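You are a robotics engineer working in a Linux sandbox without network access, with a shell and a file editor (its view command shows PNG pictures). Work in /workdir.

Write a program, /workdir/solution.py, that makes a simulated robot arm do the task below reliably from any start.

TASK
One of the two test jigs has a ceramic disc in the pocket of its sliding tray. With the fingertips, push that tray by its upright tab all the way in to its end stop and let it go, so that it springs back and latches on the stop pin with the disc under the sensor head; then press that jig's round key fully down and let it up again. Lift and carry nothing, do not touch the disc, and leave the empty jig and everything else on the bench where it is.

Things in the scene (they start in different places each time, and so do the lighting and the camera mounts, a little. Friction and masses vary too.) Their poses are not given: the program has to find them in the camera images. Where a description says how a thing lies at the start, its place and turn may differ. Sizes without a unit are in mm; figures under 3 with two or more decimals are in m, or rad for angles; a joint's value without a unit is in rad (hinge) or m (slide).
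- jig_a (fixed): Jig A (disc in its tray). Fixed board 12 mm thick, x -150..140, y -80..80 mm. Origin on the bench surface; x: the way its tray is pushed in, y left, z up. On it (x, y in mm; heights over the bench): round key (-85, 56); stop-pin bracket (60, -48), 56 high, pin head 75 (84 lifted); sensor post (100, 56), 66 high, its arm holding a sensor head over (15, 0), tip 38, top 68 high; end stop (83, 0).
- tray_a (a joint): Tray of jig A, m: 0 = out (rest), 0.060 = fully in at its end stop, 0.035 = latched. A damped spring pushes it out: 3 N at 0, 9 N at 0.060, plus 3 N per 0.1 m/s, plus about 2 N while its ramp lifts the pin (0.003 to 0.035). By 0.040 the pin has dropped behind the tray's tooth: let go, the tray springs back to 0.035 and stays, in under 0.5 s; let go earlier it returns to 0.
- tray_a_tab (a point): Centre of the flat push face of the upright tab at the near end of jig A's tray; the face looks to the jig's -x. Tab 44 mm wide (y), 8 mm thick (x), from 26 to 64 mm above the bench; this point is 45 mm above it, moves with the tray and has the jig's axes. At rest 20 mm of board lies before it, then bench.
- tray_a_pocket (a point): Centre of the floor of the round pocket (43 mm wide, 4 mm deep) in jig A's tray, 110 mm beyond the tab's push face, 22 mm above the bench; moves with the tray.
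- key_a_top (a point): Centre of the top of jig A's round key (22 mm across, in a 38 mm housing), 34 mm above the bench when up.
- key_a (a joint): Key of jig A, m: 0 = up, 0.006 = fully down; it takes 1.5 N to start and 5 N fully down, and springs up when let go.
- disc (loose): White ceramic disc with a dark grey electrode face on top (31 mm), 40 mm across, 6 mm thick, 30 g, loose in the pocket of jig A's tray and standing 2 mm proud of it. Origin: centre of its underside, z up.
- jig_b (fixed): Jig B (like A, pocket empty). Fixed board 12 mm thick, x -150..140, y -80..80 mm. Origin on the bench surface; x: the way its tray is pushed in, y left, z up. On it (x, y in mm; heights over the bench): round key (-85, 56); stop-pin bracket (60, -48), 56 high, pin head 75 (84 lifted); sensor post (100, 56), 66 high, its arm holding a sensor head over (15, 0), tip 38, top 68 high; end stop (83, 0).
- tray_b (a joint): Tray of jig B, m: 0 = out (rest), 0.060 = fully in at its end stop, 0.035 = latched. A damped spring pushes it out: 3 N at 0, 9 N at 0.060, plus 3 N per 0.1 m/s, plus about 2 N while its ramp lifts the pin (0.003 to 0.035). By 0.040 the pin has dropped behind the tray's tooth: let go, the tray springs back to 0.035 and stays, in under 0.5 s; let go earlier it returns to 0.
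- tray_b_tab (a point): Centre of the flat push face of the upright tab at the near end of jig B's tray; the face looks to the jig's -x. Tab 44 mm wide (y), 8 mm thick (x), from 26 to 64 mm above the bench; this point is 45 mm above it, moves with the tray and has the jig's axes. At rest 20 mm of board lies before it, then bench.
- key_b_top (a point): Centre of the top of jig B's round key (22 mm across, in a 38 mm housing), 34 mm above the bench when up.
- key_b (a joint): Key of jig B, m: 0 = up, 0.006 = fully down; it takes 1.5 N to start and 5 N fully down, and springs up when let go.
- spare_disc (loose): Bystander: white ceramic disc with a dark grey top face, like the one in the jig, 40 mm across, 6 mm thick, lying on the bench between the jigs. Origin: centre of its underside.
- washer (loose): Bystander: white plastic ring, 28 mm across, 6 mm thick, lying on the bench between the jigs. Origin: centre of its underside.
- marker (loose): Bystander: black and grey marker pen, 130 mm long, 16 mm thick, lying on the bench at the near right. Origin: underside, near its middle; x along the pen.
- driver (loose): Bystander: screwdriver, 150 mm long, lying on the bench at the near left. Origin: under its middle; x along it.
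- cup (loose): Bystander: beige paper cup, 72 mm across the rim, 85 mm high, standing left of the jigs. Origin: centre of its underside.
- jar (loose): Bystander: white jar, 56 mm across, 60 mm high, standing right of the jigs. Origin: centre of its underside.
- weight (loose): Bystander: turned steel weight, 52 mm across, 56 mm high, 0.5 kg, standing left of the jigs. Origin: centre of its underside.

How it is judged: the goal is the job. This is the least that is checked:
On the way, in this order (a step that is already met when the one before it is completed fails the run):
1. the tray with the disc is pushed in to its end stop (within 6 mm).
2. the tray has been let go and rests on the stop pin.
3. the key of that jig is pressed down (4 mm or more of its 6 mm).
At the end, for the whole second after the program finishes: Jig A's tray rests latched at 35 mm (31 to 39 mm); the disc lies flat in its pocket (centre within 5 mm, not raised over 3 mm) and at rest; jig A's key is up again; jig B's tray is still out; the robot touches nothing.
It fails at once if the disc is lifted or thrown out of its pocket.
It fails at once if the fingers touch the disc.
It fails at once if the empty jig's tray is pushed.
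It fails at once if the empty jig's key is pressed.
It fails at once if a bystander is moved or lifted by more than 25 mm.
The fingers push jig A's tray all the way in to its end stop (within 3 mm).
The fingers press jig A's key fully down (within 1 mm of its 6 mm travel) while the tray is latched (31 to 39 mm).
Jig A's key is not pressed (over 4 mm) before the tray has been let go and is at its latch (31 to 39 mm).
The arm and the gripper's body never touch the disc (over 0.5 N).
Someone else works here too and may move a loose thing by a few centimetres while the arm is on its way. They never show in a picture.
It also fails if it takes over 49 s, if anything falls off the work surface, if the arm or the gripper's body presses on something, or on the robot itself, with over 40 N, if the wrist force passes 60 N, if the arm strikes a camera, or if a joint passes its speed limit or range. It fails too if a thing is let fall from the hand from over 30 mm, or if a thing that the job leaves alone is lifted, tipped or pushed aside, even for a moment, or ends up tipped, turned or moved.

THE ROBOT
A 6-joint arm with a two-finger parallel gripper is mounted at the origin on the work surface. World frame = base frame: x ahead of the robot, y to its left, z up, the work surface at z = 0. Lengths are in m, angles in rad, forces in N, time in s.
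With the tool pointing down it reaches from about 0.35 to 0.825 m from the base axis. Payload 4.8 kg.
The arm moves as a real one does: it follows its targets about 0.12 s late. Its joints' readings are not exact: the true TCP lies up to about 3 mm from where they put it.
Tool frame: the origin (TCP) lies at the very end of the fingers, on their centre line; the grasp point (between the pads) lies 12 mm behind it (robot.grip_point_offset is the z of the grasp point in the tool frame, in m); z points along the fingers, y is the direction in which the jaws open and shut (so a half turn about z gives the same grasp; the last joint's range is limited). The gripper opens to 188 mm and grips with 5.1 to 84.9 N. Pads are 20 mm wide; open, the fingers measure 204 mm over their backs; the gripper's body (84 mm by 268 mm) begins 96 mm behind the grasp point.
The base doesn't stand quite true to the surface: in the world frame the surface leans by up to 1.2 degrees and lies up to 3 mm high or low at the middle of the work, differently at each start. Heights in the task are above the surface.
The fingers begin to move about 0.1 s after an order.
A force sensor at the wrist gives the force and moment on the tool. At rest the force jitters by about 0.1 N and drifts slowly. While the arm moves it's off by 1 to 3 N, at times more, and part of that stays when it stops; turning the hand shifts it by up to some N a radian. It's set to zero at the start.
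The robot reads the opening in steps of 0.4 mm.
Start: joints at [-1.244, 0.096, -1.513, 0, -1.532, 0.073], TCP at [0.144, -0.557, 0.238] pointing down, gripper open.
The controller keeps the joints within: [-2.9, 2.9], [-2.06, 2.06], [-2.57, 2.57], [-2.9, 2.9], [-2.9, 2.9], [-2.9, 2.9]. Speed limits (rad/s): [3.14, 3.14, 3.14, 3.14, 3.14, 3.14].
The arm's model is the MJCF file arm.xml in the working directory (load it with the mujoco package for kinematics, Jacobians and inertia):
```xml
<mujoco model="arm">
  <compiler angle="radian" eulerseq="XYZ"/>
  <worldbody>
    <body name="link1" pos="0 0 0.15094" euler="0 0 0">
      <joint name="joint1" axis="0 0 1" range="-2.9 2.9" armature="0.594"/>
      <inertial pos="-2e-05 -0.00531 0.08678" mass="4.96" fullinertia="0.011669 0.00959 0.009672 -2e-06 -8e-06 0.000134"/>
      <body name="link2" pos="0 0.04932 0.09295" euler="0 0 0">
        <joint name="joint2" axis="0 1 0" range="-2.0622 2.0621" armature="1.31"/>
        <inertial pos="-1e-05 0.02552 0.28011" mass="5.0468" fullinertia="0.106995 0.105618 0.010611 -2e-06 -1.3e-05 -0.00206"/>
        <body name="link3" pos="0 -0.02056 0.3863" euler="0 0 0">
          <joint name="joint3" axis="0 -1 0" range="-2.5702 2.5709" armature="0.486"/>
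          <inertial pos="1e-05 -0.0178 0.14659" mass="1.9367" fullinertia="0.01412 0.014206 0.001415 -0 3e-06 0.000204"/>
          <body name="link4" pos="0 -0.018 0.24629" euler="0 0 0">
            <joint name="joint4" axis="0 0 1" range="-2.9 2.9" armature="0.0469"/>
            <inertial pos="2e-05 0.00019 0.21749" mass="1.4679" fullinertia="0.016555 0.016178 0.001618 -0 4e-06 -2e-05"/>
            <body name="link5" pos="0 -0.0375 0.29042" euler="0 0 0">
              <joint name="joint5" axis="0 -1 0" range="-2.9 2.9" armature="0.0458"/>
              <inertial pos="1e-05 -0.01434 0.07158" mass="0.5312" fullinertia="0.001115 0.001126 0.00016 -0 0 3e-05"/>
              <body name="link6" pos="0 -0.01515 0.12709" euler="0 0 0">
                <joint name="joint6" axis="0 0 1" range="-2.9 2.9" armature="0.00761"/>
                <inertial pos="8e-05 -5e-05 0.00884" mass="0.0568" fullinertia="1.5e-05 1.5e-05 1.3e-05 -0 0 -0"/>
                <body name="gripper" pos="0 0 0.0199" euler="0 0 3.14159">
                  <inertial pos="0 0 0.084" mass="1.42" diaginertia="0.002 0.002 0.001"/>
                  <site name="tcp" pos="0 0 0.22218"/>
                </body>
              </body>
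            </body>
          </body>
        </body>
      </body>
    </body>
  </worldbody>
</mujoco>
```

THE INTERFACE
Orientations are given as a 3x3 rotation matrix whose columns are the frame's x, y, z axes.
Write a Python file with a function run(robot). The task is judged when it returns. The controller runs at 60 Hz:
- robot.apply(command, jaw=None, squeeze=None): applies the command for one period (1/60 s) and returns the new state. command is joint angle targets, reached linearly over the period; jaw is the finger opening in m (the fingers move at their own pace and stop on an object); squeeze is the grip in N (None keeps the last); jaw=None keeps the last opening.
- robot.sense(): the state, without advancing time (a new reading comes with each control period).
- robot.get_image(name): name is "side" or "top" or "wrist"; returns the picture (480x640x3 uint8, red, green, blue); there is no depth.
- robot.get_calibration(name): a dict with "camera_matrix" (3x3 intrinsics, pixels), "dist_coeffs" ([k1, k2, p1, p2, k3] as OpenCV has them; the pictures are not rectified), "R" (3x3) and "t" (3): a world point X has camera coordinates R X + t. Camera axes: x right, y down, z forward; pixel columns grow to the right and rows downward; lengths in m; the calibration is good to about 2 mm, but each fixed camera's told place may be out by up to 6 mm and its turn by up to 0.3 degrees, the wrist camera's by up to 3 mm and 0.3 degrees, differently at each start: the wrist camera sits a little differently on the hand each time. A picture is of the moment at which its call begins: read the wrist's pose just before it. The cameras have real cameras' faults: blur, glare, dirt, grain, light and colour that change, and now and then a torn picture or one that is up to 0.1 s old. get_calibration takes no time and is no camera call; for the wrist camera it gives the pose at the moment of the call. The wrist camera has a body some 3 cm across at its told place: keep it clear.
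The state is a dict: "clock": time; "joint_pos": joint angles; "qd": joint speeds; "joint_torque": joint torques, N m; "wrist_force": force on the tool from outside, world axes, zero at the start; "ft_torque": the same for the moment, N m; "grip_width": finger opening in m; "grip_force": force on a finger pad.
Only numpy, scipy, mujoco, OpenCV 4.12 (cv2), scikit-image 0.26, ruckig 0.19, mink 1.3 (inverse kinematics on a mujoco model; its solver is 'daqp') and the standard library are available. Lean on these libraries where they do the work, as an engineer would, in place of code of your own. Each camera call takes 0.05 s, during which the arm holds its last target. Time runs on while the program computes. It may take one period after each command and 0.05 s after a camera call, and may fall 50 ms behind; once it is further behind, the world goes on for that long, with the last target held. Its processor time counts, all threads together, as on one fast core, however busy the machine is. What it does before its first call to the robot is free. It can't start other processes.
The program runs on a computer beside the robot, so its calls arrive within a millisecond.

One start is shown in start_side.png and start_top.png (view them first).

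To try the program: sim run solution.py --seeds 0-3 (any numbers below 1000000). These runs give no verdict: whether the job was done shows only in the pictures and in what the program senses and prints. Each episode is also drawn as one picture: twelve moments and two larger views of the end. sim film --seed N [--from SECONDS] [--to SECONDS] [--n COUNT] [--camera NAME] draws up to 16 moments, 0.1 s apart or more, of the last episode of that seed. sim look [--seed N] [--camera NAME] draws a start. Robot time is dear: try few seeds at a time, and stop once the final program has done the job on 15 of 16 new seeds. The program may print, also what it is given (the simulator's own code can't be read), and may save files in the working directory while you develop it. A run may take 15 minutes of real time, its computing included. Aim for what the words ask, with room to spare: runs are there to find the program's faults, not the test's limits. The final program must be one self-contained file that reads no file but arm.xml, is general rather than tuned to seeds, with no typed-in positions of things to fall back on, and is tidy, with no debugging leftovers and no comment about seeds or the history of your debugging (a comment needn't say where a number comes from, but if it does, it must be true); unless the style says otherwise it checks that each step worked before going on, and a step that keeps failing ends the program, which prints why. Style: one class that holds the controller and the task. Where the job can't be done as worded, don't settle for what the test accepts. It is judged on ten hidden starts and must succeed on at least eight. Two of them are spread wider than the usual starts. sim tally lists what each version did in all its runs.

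View /workdir/start_side.png

View /workdir/start_top.png

```bash
cd /workdir; ls -la; sim --help; sim run --help; sim look --help; nproc
```

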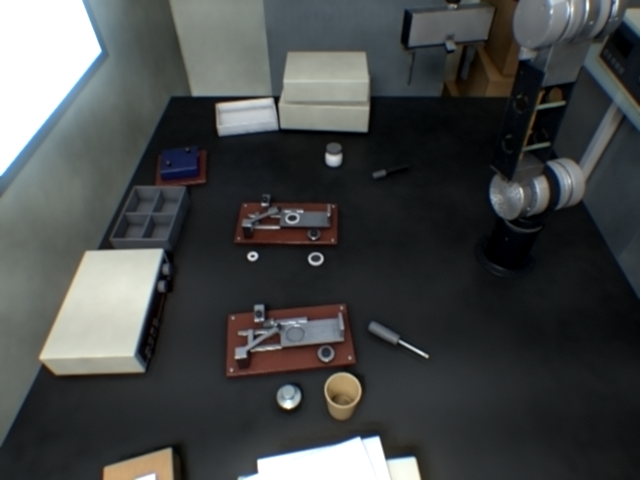

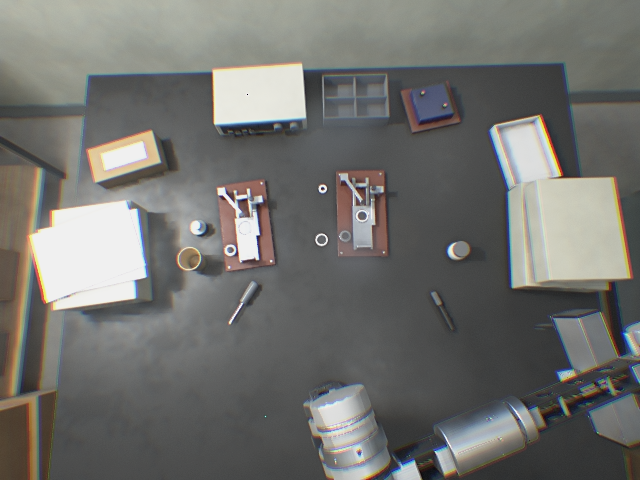

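```text
total 712
drwxr-xr-x  3 agent agent   4096 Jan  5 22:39 .
drwxr-xr-x 23 root  root    4096 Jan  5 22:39 ..
-rw-r--r--  1 agent agent   2080 Jan  1  1970 arm.xml
drwxr-xr-x  2 agent agent   4096 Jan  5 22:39 pics
-rw-r--r--  1 agent agent 339840 Jan  1  1970 start_side.png
-rw-r--r--  1 agent agent 372698 Jan  1  1970 start_top.png
usage: sim [-h] {run,look,film,tally} ...

positional arguments:
  {run,look,film,tally}

options:
  -h, --help            show this help message and exit
usage: sim run [-h] [--seeds SEEDS] [--film] program

positional arguments:
  program

options:
  -h, --help     show this help message and exit
  --seeds SEEDS
  --film
usage: sim look [-h] [--seed SEED] [--camera CAMERA]

options:
  -h, --help       show this help message and exit
  --seed SEED
  --camera CAMERA
4
```

```bash
cd /workdir; for s in 1 2 3 4 5 6; do sim look --seed $s --camera top; done; sim look --seed 1 --camera wrist; sim look --seed 1; ls pics; sim tally
```

```text
picture: /workdir/pics/look_1.png
picture: /workdir/pics/look_2.png
picture: /workdir/pics/look_3.png
picture: /workdir/pics/look_4.png
picture: /workdir/pics/look_5.png
picture: /workdir/pics/look_6.png
picture: /workdir/pics/look_7.png
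picture: /workdir/pics/look_8.png
look_1.png
look_2.png
look_3.png
look_4.png
look_5.png
look_6.png
look_7.png
look_8.png
no runs yet
```

```bash
cd /workdir; python3 -c "
import cv2,numpy as np
I=[cv2.imread(f'pics/look_{i}.png') for i in range(1,9)]
print([i.shape for i in I])
cv2.imwrite('m.png',np.vstack([np.hstack(I[0:3]),np.hstack(I[3:6])]))"
```

View /workdir/m.png

View /workdir/pics/look_7.png

```text
[(480, 640, 3), (480, 640, 3), (480, 640, 3), (480, 640, 3), (480, 640, 3), (480, 640, 3), (480, 640, 3), (480, 640, 3)]
```

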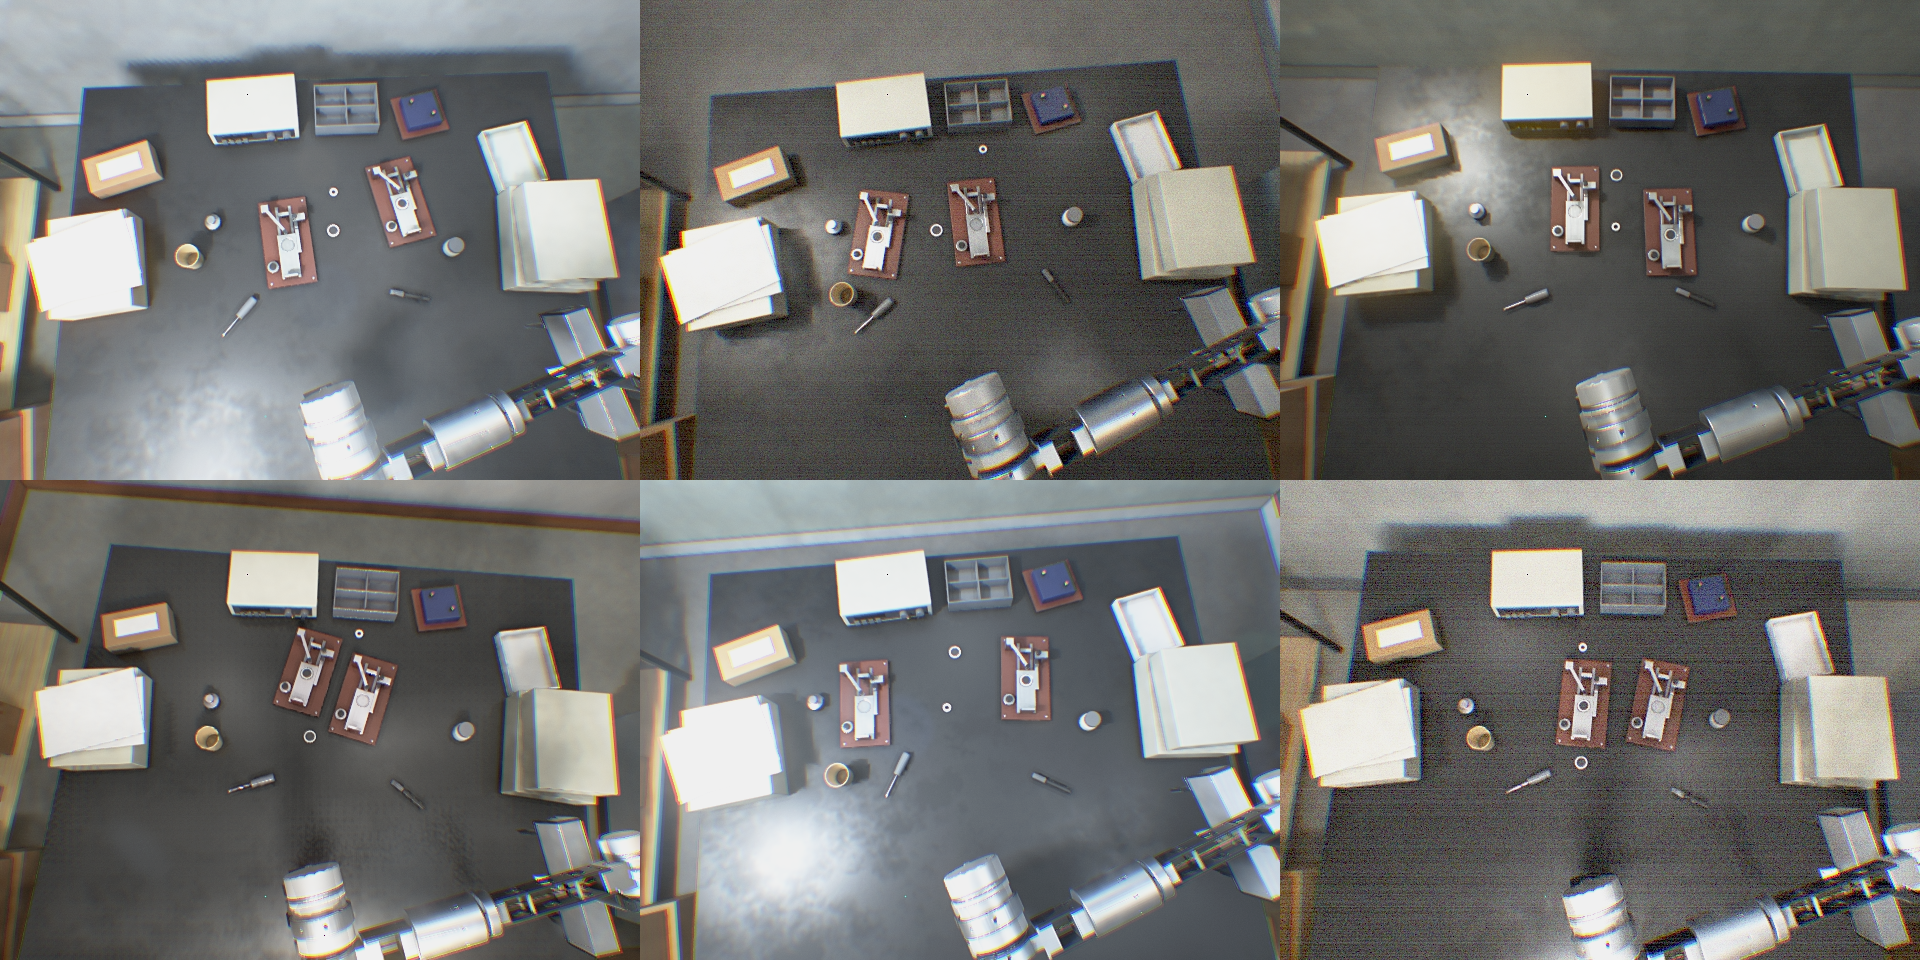

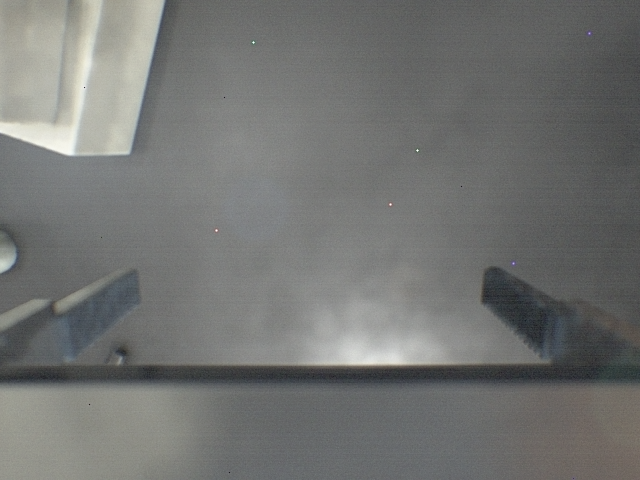

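```bash
cd /workdir; mkdir -p d; cat > p0.py <<'E'
import numpy as np, mujoco, pickle, time
def run(robot):
    np.set_printoptions(precision=4,suppress=True)
    m=mujoco.MjModel.from_xml_path('arm.xml'); d=mujoco.MjData(m)
    s=robot.sense(); print(s)
    d.qpos[:]=s['joint_pos']; mujoco.mj_kinematics(m,d)
    p=d.site_xpos[0]; R=d.site_xmat[0].reshape(3,3); print(p,R)
    o={}
    for n in ['top','side','wrist']:
        c=robot.get_calibration(n); print(n,c); C=-np.array(c['R']).T@c['t']; print(C)
        o[n]=(c,[robot.get_image(n) for _ in range(3)])
    print(R.T@(C-p), R.T@np.array(c['R']).T)
    pickle.dump(o,open('d/p0.pkl','wb'))
E
sim run p0.py --seeds 0; ls d
```

```text
seed 0: ran (1.75 s)
  peaks (forces smoothed over 0.04 s; joint_speed as a share of its limit): {'wrist_N': 0.04, 'joint_speed': 0.0}
  printed:
    {'clock': 0.0, 'joint_pos': array([-1.2439,  0.1013, -1.5133,  0.0046, -1.5292,  0.0733]), 'qd': array([ 0.001 , -0.0003, -0.0003, -0.0002, -0.0011, -0.    ]), 'joint_torque': array([ -0.0616, -22.1669,  25.8198,  -1.2641,  -0.257 ,   0.0185]), 'wrist_force': array([0., 0., 0.]), 'ft_torque': array([-0.0001, -0.0012,  0.0007]), 'grip_force': 0.0, 'grip_width': 0.18798}
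    [ 0.1464 -0.5569  0.2353] [[ 0.2507 -0.968   0.0037]
     [-0.9681 -0.2507  0.0035]
     [-0.0024 -0.0044 -1.    ]]
    top {'camera_matrix': array([[410.0533,   0.    , 319.5   ],
           [  0.    , 410.0533, 239.5   ],
           [  0.    ,   0.    ,   1.    ]]), 'dist_coeffs': array([0., 0., 0., 0., 0.]), 'R': array([[-0.0229, -0.9996, -0.0133],
           [-0.976 ,  0.0253, -0.2162],
           [ 0.2164,  0.0081, -0.9763]]), 't': array([0.0152, 0.5253, 1.2233])}
    [ 0.2483 -0.0079  1.3081]
    side {'camera_matrix': array([[438.3467,   0.    , 319.5   ],
           [  0.    , 438.3467, 239.5   ],
           [  0.    ,   0.    ,   1.    ]]), 'dist_coeffs': array([-0.05,  0.06,  0.  ,  0.  ,  0.  ]), 'R': array([[-0.997 , -0.0765,  0.0147],
           [-0.0664,  0.7366, -0.6731],
           [ 0.0407, -0.672 , -0.7394]]), 't': array([0.5234, 0.0711, 1.1976])}
    [0.4778 0.7924 0.9257]
    wrist {'camera_matrix': array([[389.92,   0.  , 318.7 ],
           [  0.  , 389.38, 239.3 ],
           [  0.  ,   0.  ,   1.  ]]), 'dist_coeffs': array([-0.0542,  0.0625,  0.0002,  0.0003, -0.0209]), 'R': array([[-0.9681, -0.2505, -0.0038],
           [-0.2452,  0.9442,  0.22  ],
           [-0.0515,  0.2139, -0.9755]]), 't': array([0.0007, 0.5347, 0.5686])}
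    [ 0.161  -0.6263  0.4371]
    [ 0.0703  0.0023 -0.2019] [[-0.0003 -0.976  -0.2176]
     [ 1.     -0.0004  0.0006]
     [-0.0006 -0.2176  0.976 ]]
1 run
p0.pkl
```

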